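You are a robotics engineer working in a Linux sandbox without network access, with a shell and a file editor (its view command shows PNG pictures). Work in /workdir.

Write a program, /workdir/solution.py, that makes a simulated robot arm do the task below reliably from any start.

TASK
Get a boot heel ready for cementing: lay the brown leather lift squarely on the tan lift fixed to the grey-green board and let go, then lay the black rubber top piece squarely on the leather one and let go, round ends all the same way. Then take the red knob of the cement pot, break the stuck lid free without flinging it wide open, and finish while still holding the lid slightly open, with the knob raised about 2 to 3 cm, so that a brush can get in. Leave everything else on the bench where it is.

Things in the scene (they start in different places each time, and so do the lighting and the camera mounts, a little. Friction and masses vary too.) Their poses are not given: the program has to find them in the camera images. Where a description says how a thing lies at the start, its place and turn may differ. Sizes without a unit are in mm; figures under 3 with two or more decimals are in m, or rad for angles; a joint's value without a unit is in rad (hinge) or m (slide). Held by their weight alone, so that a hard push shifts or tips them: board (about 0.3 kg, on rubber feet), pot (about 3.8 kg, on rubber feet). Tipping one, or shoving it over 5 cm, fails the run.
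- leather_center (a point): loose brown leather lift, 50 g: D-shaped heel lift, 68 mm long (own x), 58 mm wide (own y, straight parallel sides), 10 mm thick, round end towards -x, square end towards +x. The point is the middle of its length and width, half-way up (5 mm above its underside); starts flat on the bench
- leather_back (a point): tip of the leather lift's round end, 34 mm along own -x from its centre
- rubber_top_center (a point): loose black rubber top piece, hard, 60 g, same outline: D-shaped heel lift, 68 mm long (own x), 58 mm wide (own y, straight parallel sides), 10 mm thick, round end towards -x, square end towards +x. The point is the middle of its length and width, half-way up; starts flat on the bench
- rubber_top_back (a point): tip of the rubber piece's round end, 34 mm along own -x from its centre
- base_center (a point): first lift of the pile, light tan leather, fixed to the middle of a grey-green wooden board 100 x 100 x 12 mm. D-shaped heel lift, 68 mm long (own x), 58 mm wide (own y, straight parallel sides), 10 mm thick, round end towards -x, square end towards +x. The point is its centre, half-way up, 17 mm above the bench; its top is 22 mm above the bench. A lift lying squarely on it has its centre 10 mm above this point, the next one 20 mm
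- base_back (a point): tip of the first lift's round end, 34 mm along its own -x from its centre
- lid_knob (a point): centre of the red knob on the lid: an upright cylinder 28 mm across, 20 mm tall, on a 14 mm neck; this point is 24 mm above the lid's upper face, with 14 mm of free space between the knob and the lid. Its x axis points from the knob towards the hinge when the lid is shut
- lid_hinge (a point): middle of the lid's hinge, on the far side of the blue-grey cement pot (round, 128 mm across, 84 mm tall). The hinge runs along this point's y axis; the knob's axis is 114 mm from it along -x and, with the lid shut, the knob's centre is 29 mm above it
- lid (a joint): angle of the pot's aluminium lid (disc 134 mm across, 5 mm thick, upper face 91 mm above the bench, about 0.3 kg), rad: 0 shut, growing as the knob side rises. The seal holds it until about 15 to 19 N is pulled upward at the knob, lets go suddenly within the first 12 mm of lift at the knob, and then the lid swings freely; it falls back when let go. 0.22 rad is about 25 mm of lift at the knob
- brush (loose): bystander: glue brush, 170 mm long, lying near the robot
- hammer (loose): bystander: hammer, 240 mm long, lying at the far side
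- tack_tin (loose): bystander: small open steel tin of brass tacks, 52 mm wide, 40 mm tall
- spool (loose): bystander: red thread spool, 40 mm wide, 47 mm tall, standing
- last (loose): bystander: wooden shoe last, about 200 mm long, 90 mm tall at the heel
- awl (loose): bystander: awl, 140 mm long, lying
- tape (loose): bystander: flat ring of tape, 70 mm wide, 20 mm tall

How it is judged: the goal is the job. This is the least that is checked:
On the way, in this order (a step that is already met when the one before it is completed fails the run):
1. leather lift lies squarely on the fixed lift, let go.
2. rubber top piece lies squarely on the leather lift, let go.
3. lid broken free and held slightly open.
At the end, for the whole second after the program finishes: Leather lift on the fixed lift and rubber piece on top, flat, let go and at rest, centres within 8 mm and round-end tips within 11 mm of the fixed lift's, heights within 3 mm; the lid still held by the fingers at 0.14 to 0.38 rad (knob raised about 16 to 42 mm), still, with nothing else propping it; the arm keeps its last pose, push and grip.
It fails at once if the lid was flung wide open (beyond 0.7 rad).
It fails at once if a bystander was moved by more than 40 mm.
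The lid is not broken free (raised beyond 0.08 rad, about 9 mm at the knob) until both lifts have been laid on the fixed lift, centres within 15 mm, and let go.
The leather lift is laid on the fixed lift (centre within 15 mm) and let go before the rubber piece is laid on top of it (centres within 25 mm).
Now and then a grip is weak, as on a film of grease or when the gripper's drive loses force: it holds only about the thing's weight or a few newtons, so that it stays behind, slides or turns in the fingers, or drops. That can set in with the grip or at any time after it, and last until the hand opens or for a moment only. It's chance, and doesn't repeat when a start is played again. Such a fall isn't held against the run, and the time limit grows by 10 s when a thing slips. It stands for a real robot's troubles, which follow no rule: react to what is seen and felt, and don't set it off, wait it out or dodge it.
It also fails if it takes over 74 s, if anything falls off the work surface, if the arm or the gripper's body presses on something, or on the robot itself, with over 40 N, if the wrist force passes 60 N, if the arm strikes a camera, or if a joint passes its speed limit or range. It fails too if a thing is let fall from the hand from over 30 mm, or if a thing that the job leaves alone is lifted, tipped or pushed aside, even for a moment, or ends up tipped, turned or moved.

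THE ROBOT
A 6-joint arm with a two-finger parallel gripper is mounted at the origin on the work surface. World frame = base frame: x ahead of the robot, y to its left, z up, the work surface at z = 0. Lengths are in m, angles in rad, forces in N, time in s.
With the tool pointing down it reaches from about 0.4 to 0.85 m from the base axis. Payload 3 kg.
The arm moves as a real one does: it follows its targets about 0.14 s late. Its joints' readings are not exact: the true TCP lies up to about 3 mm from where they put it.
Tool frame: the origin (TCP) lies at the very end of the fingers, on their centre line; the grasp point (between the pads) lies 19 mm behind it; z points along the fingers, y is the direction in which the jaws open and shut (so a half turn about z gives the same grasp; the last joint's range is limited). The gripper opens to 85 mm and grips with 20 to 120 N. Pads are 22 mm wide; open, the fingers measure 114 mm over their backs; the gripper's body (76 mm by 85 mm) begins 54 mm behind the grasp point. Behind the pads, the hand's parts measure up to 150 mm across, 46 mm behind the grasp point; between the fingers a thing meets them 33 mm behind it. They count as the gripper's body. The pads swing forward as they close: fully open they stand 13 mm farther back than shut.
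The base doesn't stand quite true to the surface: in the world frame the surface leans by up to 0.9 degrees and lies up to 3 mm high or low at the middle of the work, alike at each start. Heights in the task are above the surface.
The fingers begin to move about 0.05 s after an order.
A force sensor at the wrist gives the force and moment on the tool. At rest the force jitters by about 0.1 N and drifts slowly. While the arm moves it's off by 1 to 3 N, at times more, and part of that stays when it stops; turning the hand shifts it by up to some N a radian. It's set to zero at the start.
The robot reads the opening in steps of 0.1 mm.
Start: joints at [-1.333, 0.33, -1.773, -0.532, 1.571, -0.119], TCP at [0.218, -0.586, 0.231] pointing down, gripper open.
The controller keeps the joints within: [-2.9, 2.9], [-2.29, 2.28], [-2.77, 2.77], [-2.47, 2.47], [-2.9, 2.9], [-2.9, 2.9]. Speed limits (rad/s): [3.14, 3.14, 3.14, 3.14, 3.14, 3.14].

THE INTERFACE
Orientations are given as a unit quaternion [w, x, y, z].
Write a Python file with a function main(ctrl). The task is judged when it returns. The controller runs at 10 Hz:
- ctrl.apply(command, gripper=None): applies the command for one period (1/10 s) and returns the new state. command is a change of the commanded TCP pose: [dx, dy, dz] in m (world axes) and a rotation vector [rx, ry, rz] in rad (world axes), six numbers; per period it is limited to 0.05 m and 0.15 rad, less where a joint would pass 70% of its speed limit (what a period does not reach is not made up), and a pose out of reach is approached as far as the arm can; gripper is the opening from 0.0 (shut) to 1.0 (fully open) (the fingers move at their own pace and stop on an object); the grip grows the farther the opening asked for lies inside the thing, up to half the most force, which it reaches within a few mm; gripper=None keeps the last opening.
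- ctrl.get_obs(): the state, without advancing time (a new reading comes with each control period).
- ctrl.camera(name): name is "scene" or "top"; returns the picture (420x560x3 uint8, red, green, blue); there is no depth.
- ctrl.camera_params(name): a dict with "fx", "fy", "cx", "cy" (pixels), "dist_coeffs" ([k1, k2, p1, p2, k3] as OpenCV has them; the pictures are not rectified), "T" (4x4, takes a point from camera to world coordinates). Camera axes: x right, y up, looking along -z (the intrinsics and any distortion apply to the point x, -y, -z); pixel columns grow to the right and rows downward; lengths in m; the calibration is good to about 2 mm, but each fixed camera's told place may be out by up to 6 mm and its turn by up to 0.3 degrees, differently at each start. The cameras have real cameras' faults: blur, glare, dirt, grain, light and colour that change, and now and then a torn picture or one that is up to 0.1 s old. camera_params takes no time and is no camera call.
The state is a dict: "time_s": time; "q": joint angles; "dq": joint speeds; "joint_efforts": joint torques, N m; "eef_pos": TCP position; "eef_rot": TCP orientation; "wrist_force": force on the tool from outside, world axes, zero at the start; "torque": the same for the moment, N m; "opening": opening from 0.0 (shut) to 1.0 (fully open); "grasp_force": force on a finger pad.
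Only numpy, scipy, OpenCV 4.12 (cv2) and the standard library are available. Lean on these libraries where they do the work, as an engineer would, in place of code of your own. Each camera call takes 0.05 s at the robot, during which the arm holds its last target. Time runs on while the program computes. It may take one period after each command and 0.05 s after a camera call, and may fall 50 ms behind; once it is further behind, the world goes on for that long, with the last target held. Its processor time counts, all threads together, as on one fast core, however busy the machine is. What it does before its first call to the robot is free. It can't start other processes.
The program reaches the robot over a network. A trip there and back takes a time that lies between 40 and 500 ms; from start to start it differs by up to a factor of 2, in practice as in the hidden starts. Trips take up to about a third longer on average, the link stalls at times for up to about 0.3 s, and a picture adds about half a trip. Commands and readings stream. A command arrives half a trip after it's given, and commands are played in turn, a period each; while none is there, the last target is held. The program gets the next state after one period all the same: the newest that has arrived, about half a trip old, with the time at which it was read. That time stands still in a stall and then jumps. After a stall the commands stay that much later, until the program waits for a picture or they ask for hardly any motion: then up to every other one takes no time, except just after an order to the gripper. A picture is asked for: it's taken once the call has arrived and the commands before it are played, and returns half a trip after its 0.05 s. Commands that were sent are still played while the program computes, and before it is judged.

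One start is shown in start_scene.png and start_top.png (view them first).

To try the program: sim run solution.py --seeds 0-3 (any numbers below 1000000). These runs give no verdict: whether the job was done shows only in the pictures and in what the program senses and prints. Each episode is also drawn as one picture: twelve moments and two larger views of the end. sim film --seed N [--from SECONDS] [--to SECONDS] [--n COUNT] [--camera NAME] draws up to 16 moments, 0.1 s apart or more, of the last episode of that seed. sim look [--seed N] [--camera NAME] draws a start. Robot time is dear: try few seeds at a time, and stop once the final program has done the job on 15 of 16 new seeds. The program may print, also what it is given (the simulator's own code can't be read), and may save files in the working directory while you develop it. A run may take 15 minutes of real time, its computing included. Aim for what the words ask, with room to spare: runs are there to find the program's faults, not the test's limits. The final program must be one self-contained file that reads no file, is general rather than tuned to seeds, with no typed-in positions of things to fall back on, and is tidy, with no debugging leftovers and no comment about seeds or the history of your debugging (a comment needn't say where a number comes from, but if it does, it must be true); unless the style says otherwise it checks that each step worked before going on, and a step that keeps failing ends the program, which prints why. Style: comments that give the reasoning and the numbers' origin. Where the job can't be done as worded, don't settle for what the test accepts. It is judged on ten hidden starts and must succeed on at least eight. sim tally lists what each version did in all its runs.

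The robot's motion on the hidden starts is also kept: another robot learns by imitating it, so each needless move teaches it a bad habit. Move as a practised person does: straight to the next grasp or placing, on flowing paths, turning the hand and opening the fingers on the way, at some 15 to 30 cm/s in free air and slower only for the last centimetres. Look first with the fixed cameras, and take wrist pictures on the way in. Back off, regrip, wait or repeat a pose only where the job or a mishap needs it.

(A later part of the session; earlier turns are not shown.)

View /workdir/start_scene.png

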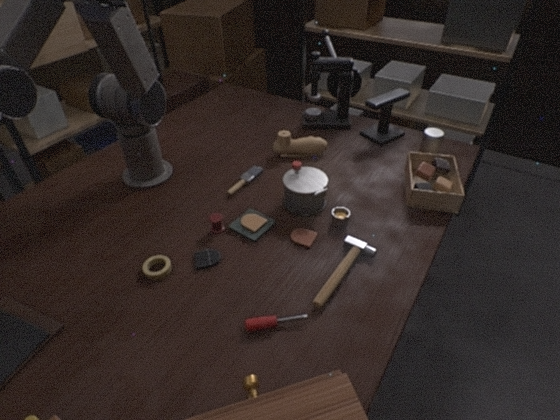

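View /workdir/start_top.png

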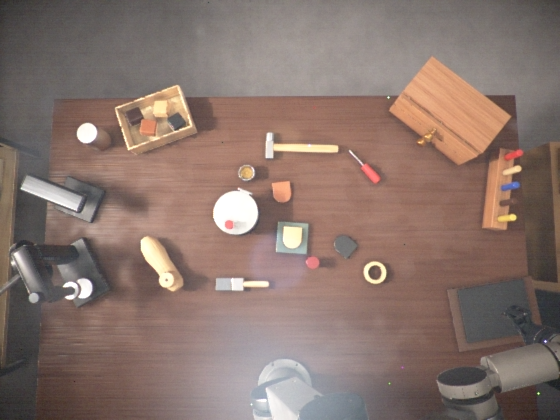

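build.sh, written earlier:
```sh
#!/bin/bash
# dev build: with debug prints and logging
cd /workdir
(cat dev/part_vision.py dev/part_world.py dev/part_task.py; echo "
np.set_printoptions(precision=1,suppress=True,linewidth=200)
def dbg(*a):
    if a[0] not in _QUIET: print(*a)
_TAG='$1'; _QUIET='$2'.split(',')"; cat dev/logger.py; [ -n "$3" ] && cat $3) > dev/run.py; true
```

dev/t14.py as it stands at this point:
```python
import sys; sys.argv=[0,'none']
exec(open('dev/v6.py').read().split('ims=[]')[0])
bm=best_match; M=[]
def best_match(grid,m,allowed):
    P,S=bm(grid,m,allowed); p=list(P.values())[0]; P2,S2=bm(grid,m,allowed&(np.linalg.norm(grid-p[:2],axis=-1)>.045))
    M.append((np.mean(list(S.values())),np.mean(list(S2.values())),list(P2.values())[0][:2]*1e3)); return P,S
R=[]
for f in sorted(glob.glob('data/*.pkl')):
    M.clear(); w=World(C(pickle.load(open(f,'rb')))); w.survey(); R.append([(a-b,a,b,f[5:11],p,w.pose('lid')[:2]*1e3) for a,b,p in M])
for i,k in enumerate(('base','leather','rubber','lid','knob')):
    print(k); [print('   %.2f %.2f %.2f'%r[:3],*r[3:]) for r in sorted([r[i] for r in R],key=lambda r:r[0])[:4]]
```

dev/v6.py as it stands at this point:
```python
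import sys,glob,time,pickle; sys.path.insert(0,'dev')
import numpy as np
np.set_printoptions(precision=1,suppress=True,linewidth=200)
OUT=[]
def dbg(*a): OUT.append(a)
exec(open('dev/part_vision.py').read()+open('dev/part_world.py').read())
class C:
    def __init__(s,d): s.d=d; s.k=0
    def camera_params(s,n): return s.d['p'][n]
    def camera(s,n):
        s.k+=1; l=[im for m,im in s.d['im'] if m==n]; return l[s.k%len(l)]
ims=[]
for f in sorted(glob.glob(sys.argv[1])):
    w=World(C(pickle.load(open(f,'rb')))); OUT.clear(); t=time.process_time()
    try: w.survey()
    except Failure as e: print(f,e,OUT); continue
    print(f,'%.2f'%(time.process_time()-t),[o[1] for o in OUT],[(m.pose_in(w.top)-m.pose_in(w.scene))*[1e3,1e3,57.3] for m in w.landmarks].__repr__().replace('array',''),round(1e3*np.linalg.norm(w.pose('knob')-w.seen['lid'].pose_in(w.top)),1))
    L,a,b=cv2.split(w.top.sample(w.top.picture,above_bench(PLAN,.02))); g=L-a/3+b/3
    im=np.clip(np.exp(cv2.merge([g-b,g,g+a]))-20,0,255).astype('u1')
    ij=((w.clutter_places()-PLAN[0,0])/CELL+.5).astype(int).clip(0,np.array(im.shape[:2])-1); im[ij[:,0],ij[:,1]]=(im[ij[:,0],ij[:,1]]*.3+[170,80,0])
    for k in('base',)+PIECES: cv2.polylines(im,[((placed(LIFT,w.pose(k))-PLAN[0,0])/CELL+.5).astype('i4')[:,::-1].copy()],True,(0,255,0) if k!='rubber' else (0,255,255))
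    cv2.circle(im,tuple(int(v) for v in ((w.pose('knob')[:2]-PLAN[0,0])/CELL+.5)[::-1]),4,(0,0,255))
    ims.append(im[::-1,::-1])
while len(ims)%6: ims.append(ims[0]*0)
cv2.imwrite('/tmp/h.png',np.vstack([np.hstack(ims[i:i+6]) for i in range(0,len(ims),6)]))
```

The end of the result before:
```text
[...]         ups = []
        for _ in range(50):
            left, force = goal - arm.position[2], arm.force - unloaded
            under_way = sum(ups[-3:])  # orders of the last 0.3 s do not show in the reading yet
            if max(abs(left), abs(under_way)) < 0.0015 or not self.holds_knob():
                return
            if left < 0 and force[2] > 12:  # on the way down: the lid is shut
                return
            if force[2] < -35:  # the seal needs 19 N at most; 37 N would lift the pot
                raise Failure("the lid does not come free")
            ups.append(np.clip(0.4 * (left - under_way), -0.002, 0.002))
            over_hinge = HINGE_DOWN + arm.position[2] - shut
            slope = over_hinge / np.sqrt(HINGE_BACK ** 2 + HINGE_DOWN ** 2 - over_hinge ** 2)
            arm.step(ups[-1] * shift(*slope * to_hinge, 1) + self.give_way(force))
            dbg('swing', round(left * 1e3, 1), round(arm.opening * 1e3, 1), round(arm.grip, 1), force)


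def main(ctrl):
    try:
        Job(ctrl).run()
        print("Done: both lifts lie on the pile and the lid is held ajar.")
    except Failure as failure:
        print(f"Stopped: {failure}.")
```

```bash
cd /workdir; cat > dev/t15.py <<'E'
import sys; sys.argv=[0,'none']
exec(open('dev/v6.py').read().split('ims=[]')[0])
bm=best_match; M=[]
def best_match(grid,m,allowed):
    P,S=bm(grid,m,allowed); p=list(P.values())[0]; M.append(((P,S),bm(grid,m,allowed&(np.linalg.norm(grid-p[:2],axis=-1)>.045)))); return P,S
def rgb(p):
    L,a,b=cv2.split(p); g=L-a/3+b/3; return np.exp(cv2.merge([g-b,g,g+a]))
sol=lambda q:prism(placed(LIFT,q),0,.01); R=[]; ims=[]
for f in sorted(glob.glob('data/*.pkl')):
    M.clear(); w=World(C(pickle.load(open(f,'rb')))); w.survey()
    for k in(1,2):
        r=[]
        for P,S in M[k]:
            g=0
            for c in w.cameras:
                q=refine(c,sol,P[c]); W=Patchwork(c,c.silhouette(sol(q),3)); g+=W.cost([])-W.cost(sol(q))
            r+=[np.mean(list(S.values())),g]
        R.append((r[0]-r[2],f[5:11],k,r))
    if f[5:11] in('q54482','q19155','q44782'):
        ims.append(np.vstack([(lambda im:((im-im.min())/(np.percentile(im,99)-im.min())*255).clip(0,255).astype('u1')[::-1,::-1])(rgb(c.sample(c.picture,above_bench(PLAN,.01)))) for c in w.cameras]))
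for r in sorted(R)[:8]: print(r[1:3],np.round(r[3],2).tolist())
print(min(r[3][1] for r in R),max(r[3][3] for r in R),min(r[3][1]-r[3][3] for r in R))
cv2.imwrite('/tmp/h.png',cv2.resize(np.hstack(ims),None,fx=2,fy=2))
E
OMP_NUM_THREADS=1 python3 dev/t15.py
```

View /tmp/h.png

```text
('q54482', 2) [0.36, 7.3, 0.29, 1.47]
('q19155', 2) [0.37, 2.86, 0.28, 1.78]
('q44782', 2) [0.28, 5.17, 0.17, 0.41]
('q21104', 1) [0.33, 8.13, 0.18, -0.02]
('q37699', 2) [0.38, 4.21, 0.22, 1.79]
('p006.p', 2) [0.35, 4.61, 0.19, 1.62]
('q27906', 2) [0.37, 6.43, 0.21, 2.74]
('p000.p', 2) [0.34, 5.79, 0.17, 1.57]
2.8594395129915497 2.737238466634892 1.083858132259408
```

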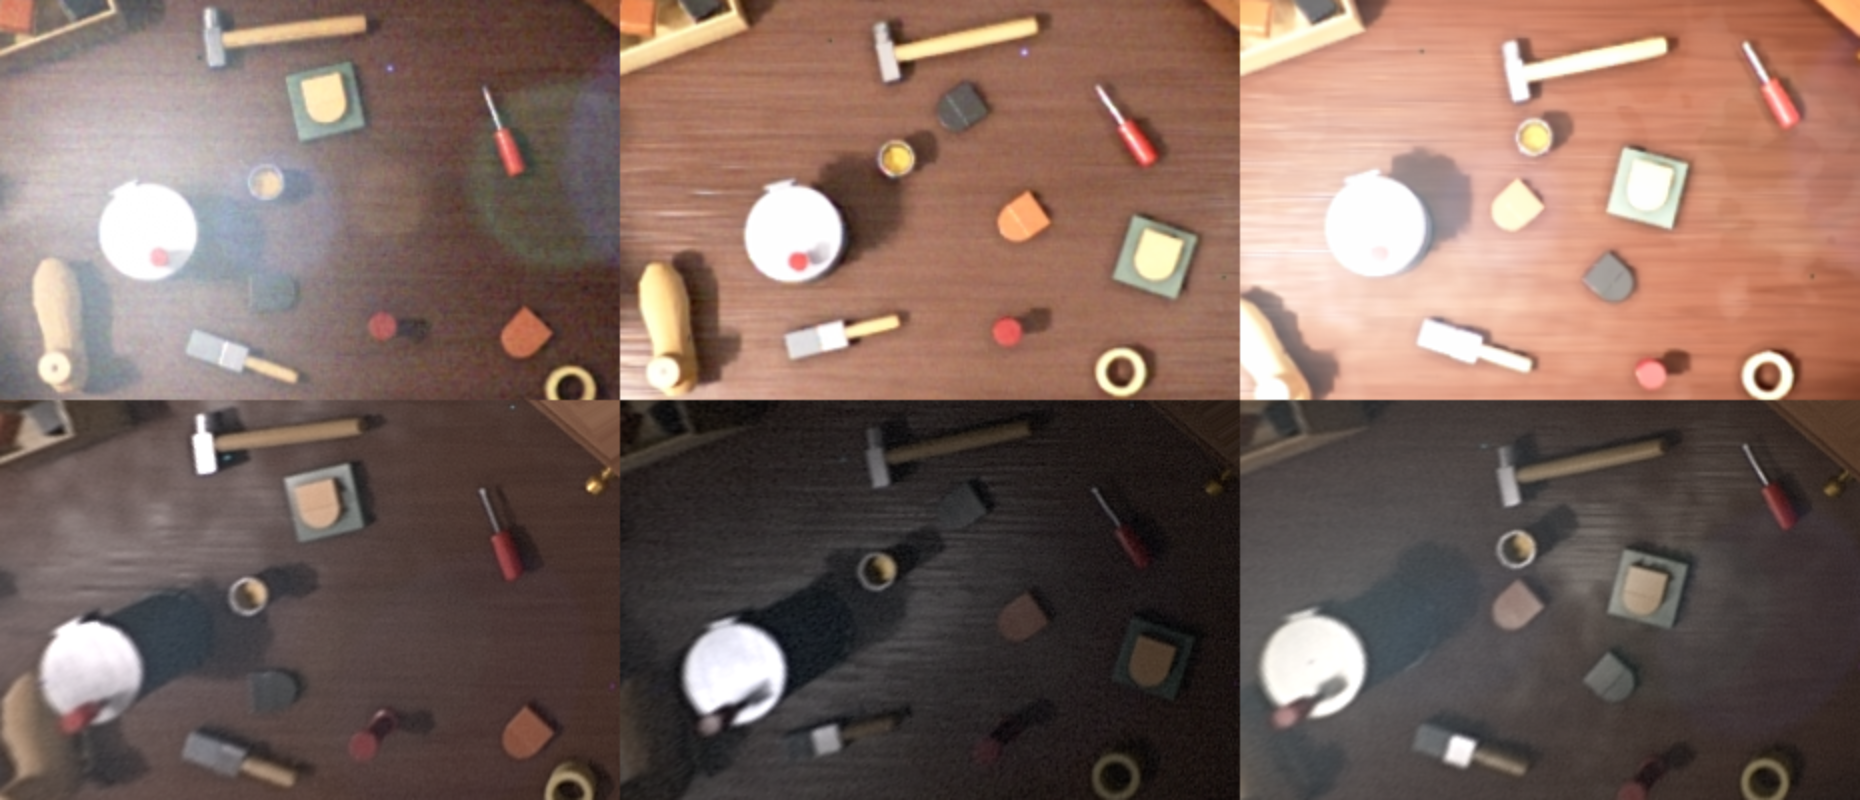

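```bash
cd /workdir && ls . dev && cat dev/build.sh && cat -n dev/part_vision.py
```

```bash
cd /workdir && cat -n dev/part_world.py
```

```bash
cd /workdir && cat -n dev/part_task.py
```

```text
.:
data
dev
log
pics
start_scene.png
start_top.png

dev:
build.sh
capcal.py
exp1.py
inject1.py
lg.py
logger.py
part_task.py
part_vision.py
part_world.py
plane.py
probe.py
rect.py
replay.py
run.py
run_exp1.py
t1.py
t10.py
t11.py
t12.py
t13.py
t14.py
t15.py
t2.py
t3.py
t4.py
t5.py
t6.py
t7.py
t8.py
t9.py
touch.py
v1.py
v2.py
v3.py
v4.py
v5.py
v6.py
vis.py
#!/bin/bash
# dev build: with debug prints and logging
cd /workdir
(cat dev/part_vision.py dev/part_world.py dev/part_task.py; echo "
np.set_printoptions(precision=1,suppress=True,linewidth=200)
def dbg(*a):
    if a[0] not in _QUIET: print(*a)
_TAG='$1'; _QUIET='$2'.split(',')"; cat dev/logger.py; [ -n "$3" ] && cat $3) > dev/run.py; true
     1	from collections import namedtuple
     2	from functools import partial
     3	
     4	import cv2
     5	import numpy as np
     6	from scipy.optimize import least_squares, linprog
     7	from scipy.spatial.transform import Rotation
     8	from scipy.special import expit
     9	
    10	cv2.setNumThreads(1)  # all threads' time is charged, so more of them gain nothing
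    11	
    12	# ------------------------------------------------------------------ sizes (m)
    13	# From the task's description.
    14	LIFT_LENGTH, LIFT_WIDTH, LIFT_THICK = 0.068, 0.058, 0.010
    15	BOARD_SIDE, BOARD_TOP, BASE_TOP = 0.100, 0.012, 0.022
    16	POT_RADIUS, LID_RADIUS, LID_TOP, LID_THICK = 0.064, 0.067, 0.091, 0.005
    17	KNOB_RADIUS, KNOB_TALL, KNOB_HEIGHT = 0.014, 0.020, 0.115
    18	HINGE_BACK, HINGE_DOWN = 0.114, 0.029  # the hinge as seen from the knob's centre
    19	JAW_MAX = 0.085
    20	# Measured in the cameras' pictures.
    21	KNOB_OFF_CENTRE = 0.0435  # from the lid's centre
    22	CAP_RADIUS, CAP_ABOVE_TCP = 0.0304, 0.289  # the round grey cap on top of the wrist
    23	# The bench leans alike at each start; measured by touching it with the fingertips.
    24	BENCH_Z, BENCH_SLOPE = 0.0011, np.array([-0.002, 0.013])
    25	
    26	
    27	class Failure(Exception):
    28	    """A step that cannot be brought off; its text says why."""
    29	
    30	
    31	# ------------------------------------------------------------------- geometry
    32	def above_bench(xy, height):
    33	    """World points that lie `height` above the bench at xy."""
    34	    return np.concatenate([xy, (BENCH_Z + xy @ BENCH_SLOPE + height)[..., None]], axis=-1)
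    35	
    36	
    37	def heading(angle):
    38	    return np.stack([np.cos(angle), np.sin(angle)], axis=-1)
    39	
    40	
    41	def wrap(angle):
    42	    return (angle + np.pi) % (2 * np.pi) - np.pi
    43	
    44	
    45	def placed(points, pose):
    46	    """Points of a thing's own frame, for the thing at pose = (x, y, yaw)."""
    47	    c, s = heading(pose[2])
    48	    return np.asarray(points) @ [[c, s], [-s, c]] + pose[:2]
    49	
    50	
    51	def tilted(tilt):
    52	    """The rotation about a level axis that is given by its rotation vector's x and y."""
    53	    return Rotation.from_rotvec([*tilt, 0])
    54	
    55	
    56	def in_space(points, up, pose, rest):
    57	    """World points for a lift's own points, `up` above its underside. The lift lies at
    58	    pose = (x, y, yaw) with rest = (tilt, height of its underside's centre)."""
    59	    flat = placed(points, [0, 0, pose[2]])
    60	    return (tilted(rest[0]).apply(np.insert(flat, 2, up, axis=-1)) + above_bench(pose[:2], rest[1]))
    61	
    62	
    63	def circle(radius, corners=24):
    64	    return radius * heading(np.linspace(0, 2 * np.pi, corners, endpoint=False))
    65	
    66	
    67	def rectangle(length, width):
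    68	    return np.array([[1, 1], [-1, 1], [-1, -1], [1, -1]]) * [length / 2, width / 2]
    69	
    70	
    71	def inside(points, outline):
    72	    """How far each point lies inside a convex outline (negative: outside)."""
    73	    corners = cv2.convexHull(np.float32(outline))[:, 0].astype(float)
    74	    sides = np.roll(corners, -1, axis=0) - corners
    75	    normals = sides[:, ::-1] * [-1, 1] / np.linalg.norm(sides, axis=1, keepdims=True)
    76	    return (points @ normals.T - np.sum(corners * normals, axis=1)).min(axis=-1)
    77	
    78	
    79	BOARD = rectangle(BOARD_SIDE, BOARD_SIDE)
    80	LIFT = np.vstack([
    81	    rectangle(LIFT_LENGTH, LIFT_WIDTH)[[3, 0]],
    82	    LIFT_WIDTH / 2 * heading(np.linspace(0.5, 1.5, 13) * np.pi)
    83	    - [(LIFT_LENGTH - LIFT_WIDTH) / 2, 0]])
    84	
    85	
    86	def prism(outline, bottom, top):
    87	    """An upright solid as two convex patches: its silhouette, then its upper face."""
    88	    face = above_bench(outline, top)
    89	    return [np.vstack([above_bench(outline, bottom), face]), face]
    90	
    91	
    92	def board_patches(pose):
    93	    return (prism(placed(BOARD, pose), 0, BOARD_TOP)
    94	            + prism(placed(LIFT, pose), BOARD_TOP, BASE_TOP))
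    95	
    96	
    97	def pot_patches(centre):
    98	    return [prism(circle(POT_RADIUS) + centre[:2], 0, LID_TOP - LID_THICK)[0],
    99	            prism(circle(LID_RADIUS, 32) + centre[:2], LID_TOP - LID_THICK, LID_TOP)[0]]
   100	
   101	
   102	def knob_patch(centre):
   103	    return prism(circle(KNOB_RADIUS, 16) + centre[:2],
   104	                 KNOB_HEIGHT - KNOB_TALL / 2, KNOB_HEIGHT + KNOB_TALL / 2)[0]
   105	
   106	
   107	def wrist_patches(state, shift):
   108	    """The wrist from above, `shift` (x, y) from where the joints put it: its housing,
   109	    the forearm, the cap's side and the cap's face. Sizes were fitted to pictures."""
   110	    up = -Rotation.from_quat(state["eef_rot"], scalar_first=True).apply([0, 0, 1])
   111	
   112	    def slab(outline, *heights):
   113	        return np.vstack([np.c_[outline + shift, np.zeros(len(outline))] + state["eef_pos"] + height * up
   114	                          for height in heights])
   115	
   116	    forearm = placed(rectangle(0.12, 0.064) - [0.06, 0], [0, 0, state["q"][0]])
   117	    return [slab(circle(0.0335), 0.12, 0.255), slab(forearm, 0.235, 0.255),
   118	            slab(circle(CAP_RADIUS), 0.255, CAP_ABOVE_TCP), slab(circle(CAP_RADIUS), CAP_ABOVE_TCP)]
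   119	
   120	
   121	# --------------------------------------------------------------------- vision
   122	CELL = 0.003  # plan views have about the top camera's own resolution
   123	# The part of the bench that the arm can work on with the tool pointing down.
   124	PLAN = np.stack(np.meshgrid(np.arange(0.27, 0.87, CELL), np.arange(-0.45, 0.48, CELL),
   125	                            indexing="ij"), axis=-1)
   126	YAWS = np.arange(24) * np.pi / 12  # 15 degree steps move a lift's corners by 2 cells at most
   127	
   128	# How a thing differs from what lies around it, as weights on the channels
   129	# (lightness, red over green, green over blue). The bench is red-brown. The top camera
   130	# often clips the leather's red, so only the scene camera is asked for that.
   131	CONTRAST = {
   132	    "board": {"top": (0, -1, 0), "scene": (0, -1, 0)},
   133	    "base": {"top": (0.5, 0.2, 0.3), "scene": (0.4, 0.3, 0.3)},
   134	    "leather": {"top": (0.5, 0, 0.5), "scene": (0.35, 0.3, 0.35)},
   135	    "rubber": {"top": (-0.35, -0.5, -0.15), "scene": (-0.3, -0.55, -0.15)},
   136	    "lid": {"top": (0.5, -0.5, 0), "scene": (0.5, -0.5, 0)},
   137	    "knob": {"top": (-0.2, 0.8, 0), "scene": (0, 1, 0)},
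   138	}
   139	
   140	
   141	class Camera:
   142	    """A fixed camera: its latest picture, undistorted, and its pose as best known."""
   143	
   144	    def __init__(self, name, params):
   145	        self.name = name
   146	        self.matrix = np.array([[params["fx"], 0, params["cx"]],
   147	                                [0, params["fy"], params["cy"]], [0, 0, 1]])
   148	        self.undistortion = cv2.initUndistortRectifyMap(
   149	            self.matrix, np.asarray(params["dist_coeffs"]), None, self.matrix,
   150	            (560, 420), cv2.CV_32FC1)
   151	        self.told = np.asarray(params["T"])
   152	        self.picture = None
   153	        self.correct(np.zeros(6))
   154	
   155	    def correct(self, error):
   156	        """Take the camera to be off its told pose by a shift and a rotation vector."""
   157	        self.position = self.told[:3, 3] + error[:3]
   158	        axes = cv2.Rodrigues(np.array(error[3:]))[0] @ self.told[:3, :3] * [1, -1, -1]
   159	        self.projection = self.matrix @ axes.T
   160	
   161	    def project(self, points):
   162	        rays = (points - self.position) @ self.projection.T
   163	        return rays[..., :2] / rays[..., 2:]
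   164	
   165	    def locate(self, pixel, height):
   166	        """The place (x, y) seen at a pixel, for a point `height` above the bench."""
   167	        ray = np.linalg.solve(self.projection, [*pixel, 1])
   168	        up = np.r_[-BENCH_SLOPE, 1]
   169	        return (self.position + ray * (BENCH_Z + height - self.position @ up) / (ray @ up))[:2]
   170	
   171	    def silhouette(self, patches, margin=0):
   172	        """Mask of the pixels that the patches cover, and `margin` more round them."""
   173	        mask = np.zeros(self.picture.shape[:2], np.uint8)
   174	        for patch in patches:
   175	            cv2.fillConvexPoly(mask, cv2.convexHull(np.int32(self.project(patch) + 0.5)), 1)
   176	        grow = cv2.getStructuringElement(cv2.MORPH_ELLIPSE, (2 * margin + 1,) * 2)
   177	        return cv2.dilate(mask, grow) > 0
   178	
   179	    def develop(self, frames):
   180	        """Average frames against grain. In logarithms exposure and shadow change only
   181	        the lightness, not the two colour channels; adding 20 tames the darkest grain."""
   182	        mean = cv2.remap(np.mean(frames, axis=0, dtype=np.float32), *self.undistortion,
   183	                         cv2.INTER_CUBIC, borderMode=cv2.BORDER_REPLICATE)
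   184	        red, green, blue = cv2.split(np.log(np.maximum(mean, 0) + 20))
   185	        self.picture = cv2.merge([(red + green + blue) / 3, red - green, green - blue])
   186	
   187	    def sample(self, picture, points):
   188	        """A picture's channels at a grid of world points."""
   189	        return cv2.remap(picture, np.float32(self.project(points)), None,
   190	                         cv2.INTER_LINEAR, borderMode=cv2.BORDER_REPLICATE)
   191	
   192	    def edges(self, height, grid=PLAN):
   193	        """Plan view of edges at a height: (convergence, strength) for each channel.
   194	        Gradients are scaled to about 1 once they stand out from the grain, so that a
   195	        whole faint outline counts for more than a glaring piece of one."""
   196	        plan = cv2.GaussianBlur(self.sample(self.picture, above_bench(grid, height)), (0, 0), 1.0)
   197	        across, down = cv2.Sobel(plan, -1, 1, 0), cv2.Sobel(plan, -1, 0, 1)
   198	        size = np.sqrt(across ** 2 + down ** 2)
   199	        grain = np.median(size[::3, ::3], axis=(0, 1))
   200	        scale = np.sqrt(size ** 2 + (3 * grain) ** 2 + 1e-4)
   201	        convergence = -(cv2.Sobel(across / scale, -1, 1, 0, ksize=1)
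   202	                        + cv2.Sobel(down / scale, -1, 0, 1, ksize=1)) / 2
   203	        return convergence, size / scale
   204	
   205	
   206	def stencil(outline):
   207	    """A filled outline as a smooth-edged filter kernel."""
   208	    reach = int(np.linalg.norm(outline, axis=1).max() / CELL) + 2
   209	    cells = np.moveaxis(np.mgrid[-reach:reach + 1, -reach:reach + 1], 0, -1)
   210	    return np.float32(np.clip(inside(cells, outline / CELL) + 0.5, 0, 1))
   211	
   212	
   213	def outline_match(convergence, camera, thing, outline, yaws=(0,)):
   214	    """For each yaw and place, the share of the outline that has the thing's contrast.
   215	    By the divergence theorem that is one filter over the outline's area."""
   216	    wanted = convergence @ np.float32(CONTRAST[thing][camera.name])
   217	    cells_round = cv2.arcLength(np.float32(outline), True) / CELL
   218	    return np.array([cv2.filter2D(wanted, -1, stencil(placed(outline, [0, 0, yaw])))
   219	                     for yaw in yaws]) / cells_round
   220	
   221	
   222	def best_match(grid, matches, allowed):
   223	    """Where the cameras' matches are best together: ({camera: (x, y, yaw)}, {camera: match}).
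   224	    Uncorrected cameras disagree by up to 15 mm, so each may differ by 2 cells."""
   225	    peaks = [match.max(axis=0) for match in matches.values()]
   226	    joint = np.mean([0.9 * cv2.dilate(p, np.ones((5, 5))) + 0.1 * p for p in peaks], axis=0)
   227	    row, col = np.unravel_index(np.where(allowed, joint, -1).argmax(), joint.shape)
   228	    near = np.s_[max(row - 3, 0):row + 4, max(col - 3, 0):col + 4]
   229	    local = {camera: np.array([m[near].ravel() for m in match])
   230	             for camera, match in matches.items()}
   231	    turn = np.argmax(sum(m.max(axis=1) for m in local.values()))
   232	    places = grid[near].reshape(-1, 2)
   233	    return ({camera: np.r_[places[m[turn].argmax()], YAWS[turn]] for camera, m in local.items()},
   234	            {camera: m[turn].max() for camera, m in local.items()})
   235	
   236	
   237	class Patchwork:
   238	    """Explains a part of a picture as convex patches, each of one unknown colour and
   239	    drawn over the ones before. Behind them lies an evenly shaded background, which is
   240	    plain unless an earlier picture is given as its `backdrop`."""
   241	
   242	    def __init__(self, camera, mask, backdrop=None):
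   243	        self.camera = camera
   244	        self.pixels = np.float64(np.argwhere(mask)[:, ::-1])
   245	        self.colours = camera.picture[mask] - camera.picture[mask].mean(axis=0)
   246	        self.backdrop = 0 if backdrop is None else backdrop[mask] - backdrop[mask].mean(axis=0)
   247	        self.shading = np.c_[np.ones(len(self.pixels)),
   248	                             (self.pixels - self.pixels.mean(axis=0)) / self.pixels.std(axis=0)]
   249	
   250	    def misfit(self, patches, swell=0.0):
   251	        """What is left of each pixel's colour once the best colours are taken away.
   252	        `swell` (pixels) grows the patches, as blur and bloom do to bright things."""
   253	        bare, shares = np.ones((len(self.pixels), 1)), []
   254	        for patch in reversed(patches):
   255	            cover = expit(2 * (inside(self.pixels, self.camera.project(patch)) + swell))[:, None]
   256	            shares.append(bare * cover)
   257	            bare = bare * (1 - cover)
   258	        basis, wanted = np.hstack(shares + [bare * self.shading]), self.colours - bare * self.backdrop
   259	        normal = basis.T @ basis + 0.01 * np.eye(basis.shape[1])  # a patch may be out of sight
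   260	        return wanted - basis @ np.linalg.solve(normal, basis.T @ wanted)
   261	
   262	    @staticmethod
   263	    def scatter(misfit):
   264	        return np.cov(misfit.T) + 1e-5 * np.eye(3)
   265	
   266	    def cost(self, patches):
   267	        """Log of the colour scatter left unexplained: the lower, the likelier."""
   268	        return np.linalg.slogdet(self.scatter(self.misfit(patches)))[1]
   269	
   270	
   271	def refine(camera, draw, pose, region=None, margin=4, backdrop=None):
   272	    """Fit pose = (x, y) or (x, y, yaw) so that the patches draw(pose) explain the
   273	    picture, to a fraction of a pixel. Weighing the channels by their own misfit
   274	    discounts shadows; later passes discount odd pixels too (glints, neighbours)."""
   275	    units = np.array([0.001, 0.001, 0.03])[:len(pose)]  # each moves an edge by about 1 mm
   276	    swell = 0.0
   277	    for count in range(5):
   278	        work = Patchwork(camera, camera.silhouette((region or draw)(pose), margin), backdrop)
   279	        misfit = work.misfit(draw(pose), swell)
   280	        whiten = np.linalg.cholesky(np.linalg.inv(work.scatter(misfit)))
   281	        trust = (1 + min(count, 1) * np.sum((misfit @ whiten) ** 2, axis=1) / 5) ** -0.5
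   282	
   283	        def residuals(x):  # counted from 10, as the solver's trial steps are relative
   284	            left = work.misfit(draw(pose + (x[1:] - 10) * units), swell + (x[0] - 10) / 3)
   285	            return (left @ whiten * trust[:, None]).ravel()
   286	
   287	        x = least_squares(residuals, np.full(len(pose) + 1, 10.0), method="lm",
   288	                          diff_step=0.002, xtol=0.002, ftol=1e-3, max_nfev=40).x - 10
   289	        pose, swell = pose + x[1:] * units, np.clip(swell + x[0] / 3, -1, 1)
   290	        if count and np.abs(x[1:]).max() < 0.3:
   291	            break
   292	    return pose
```

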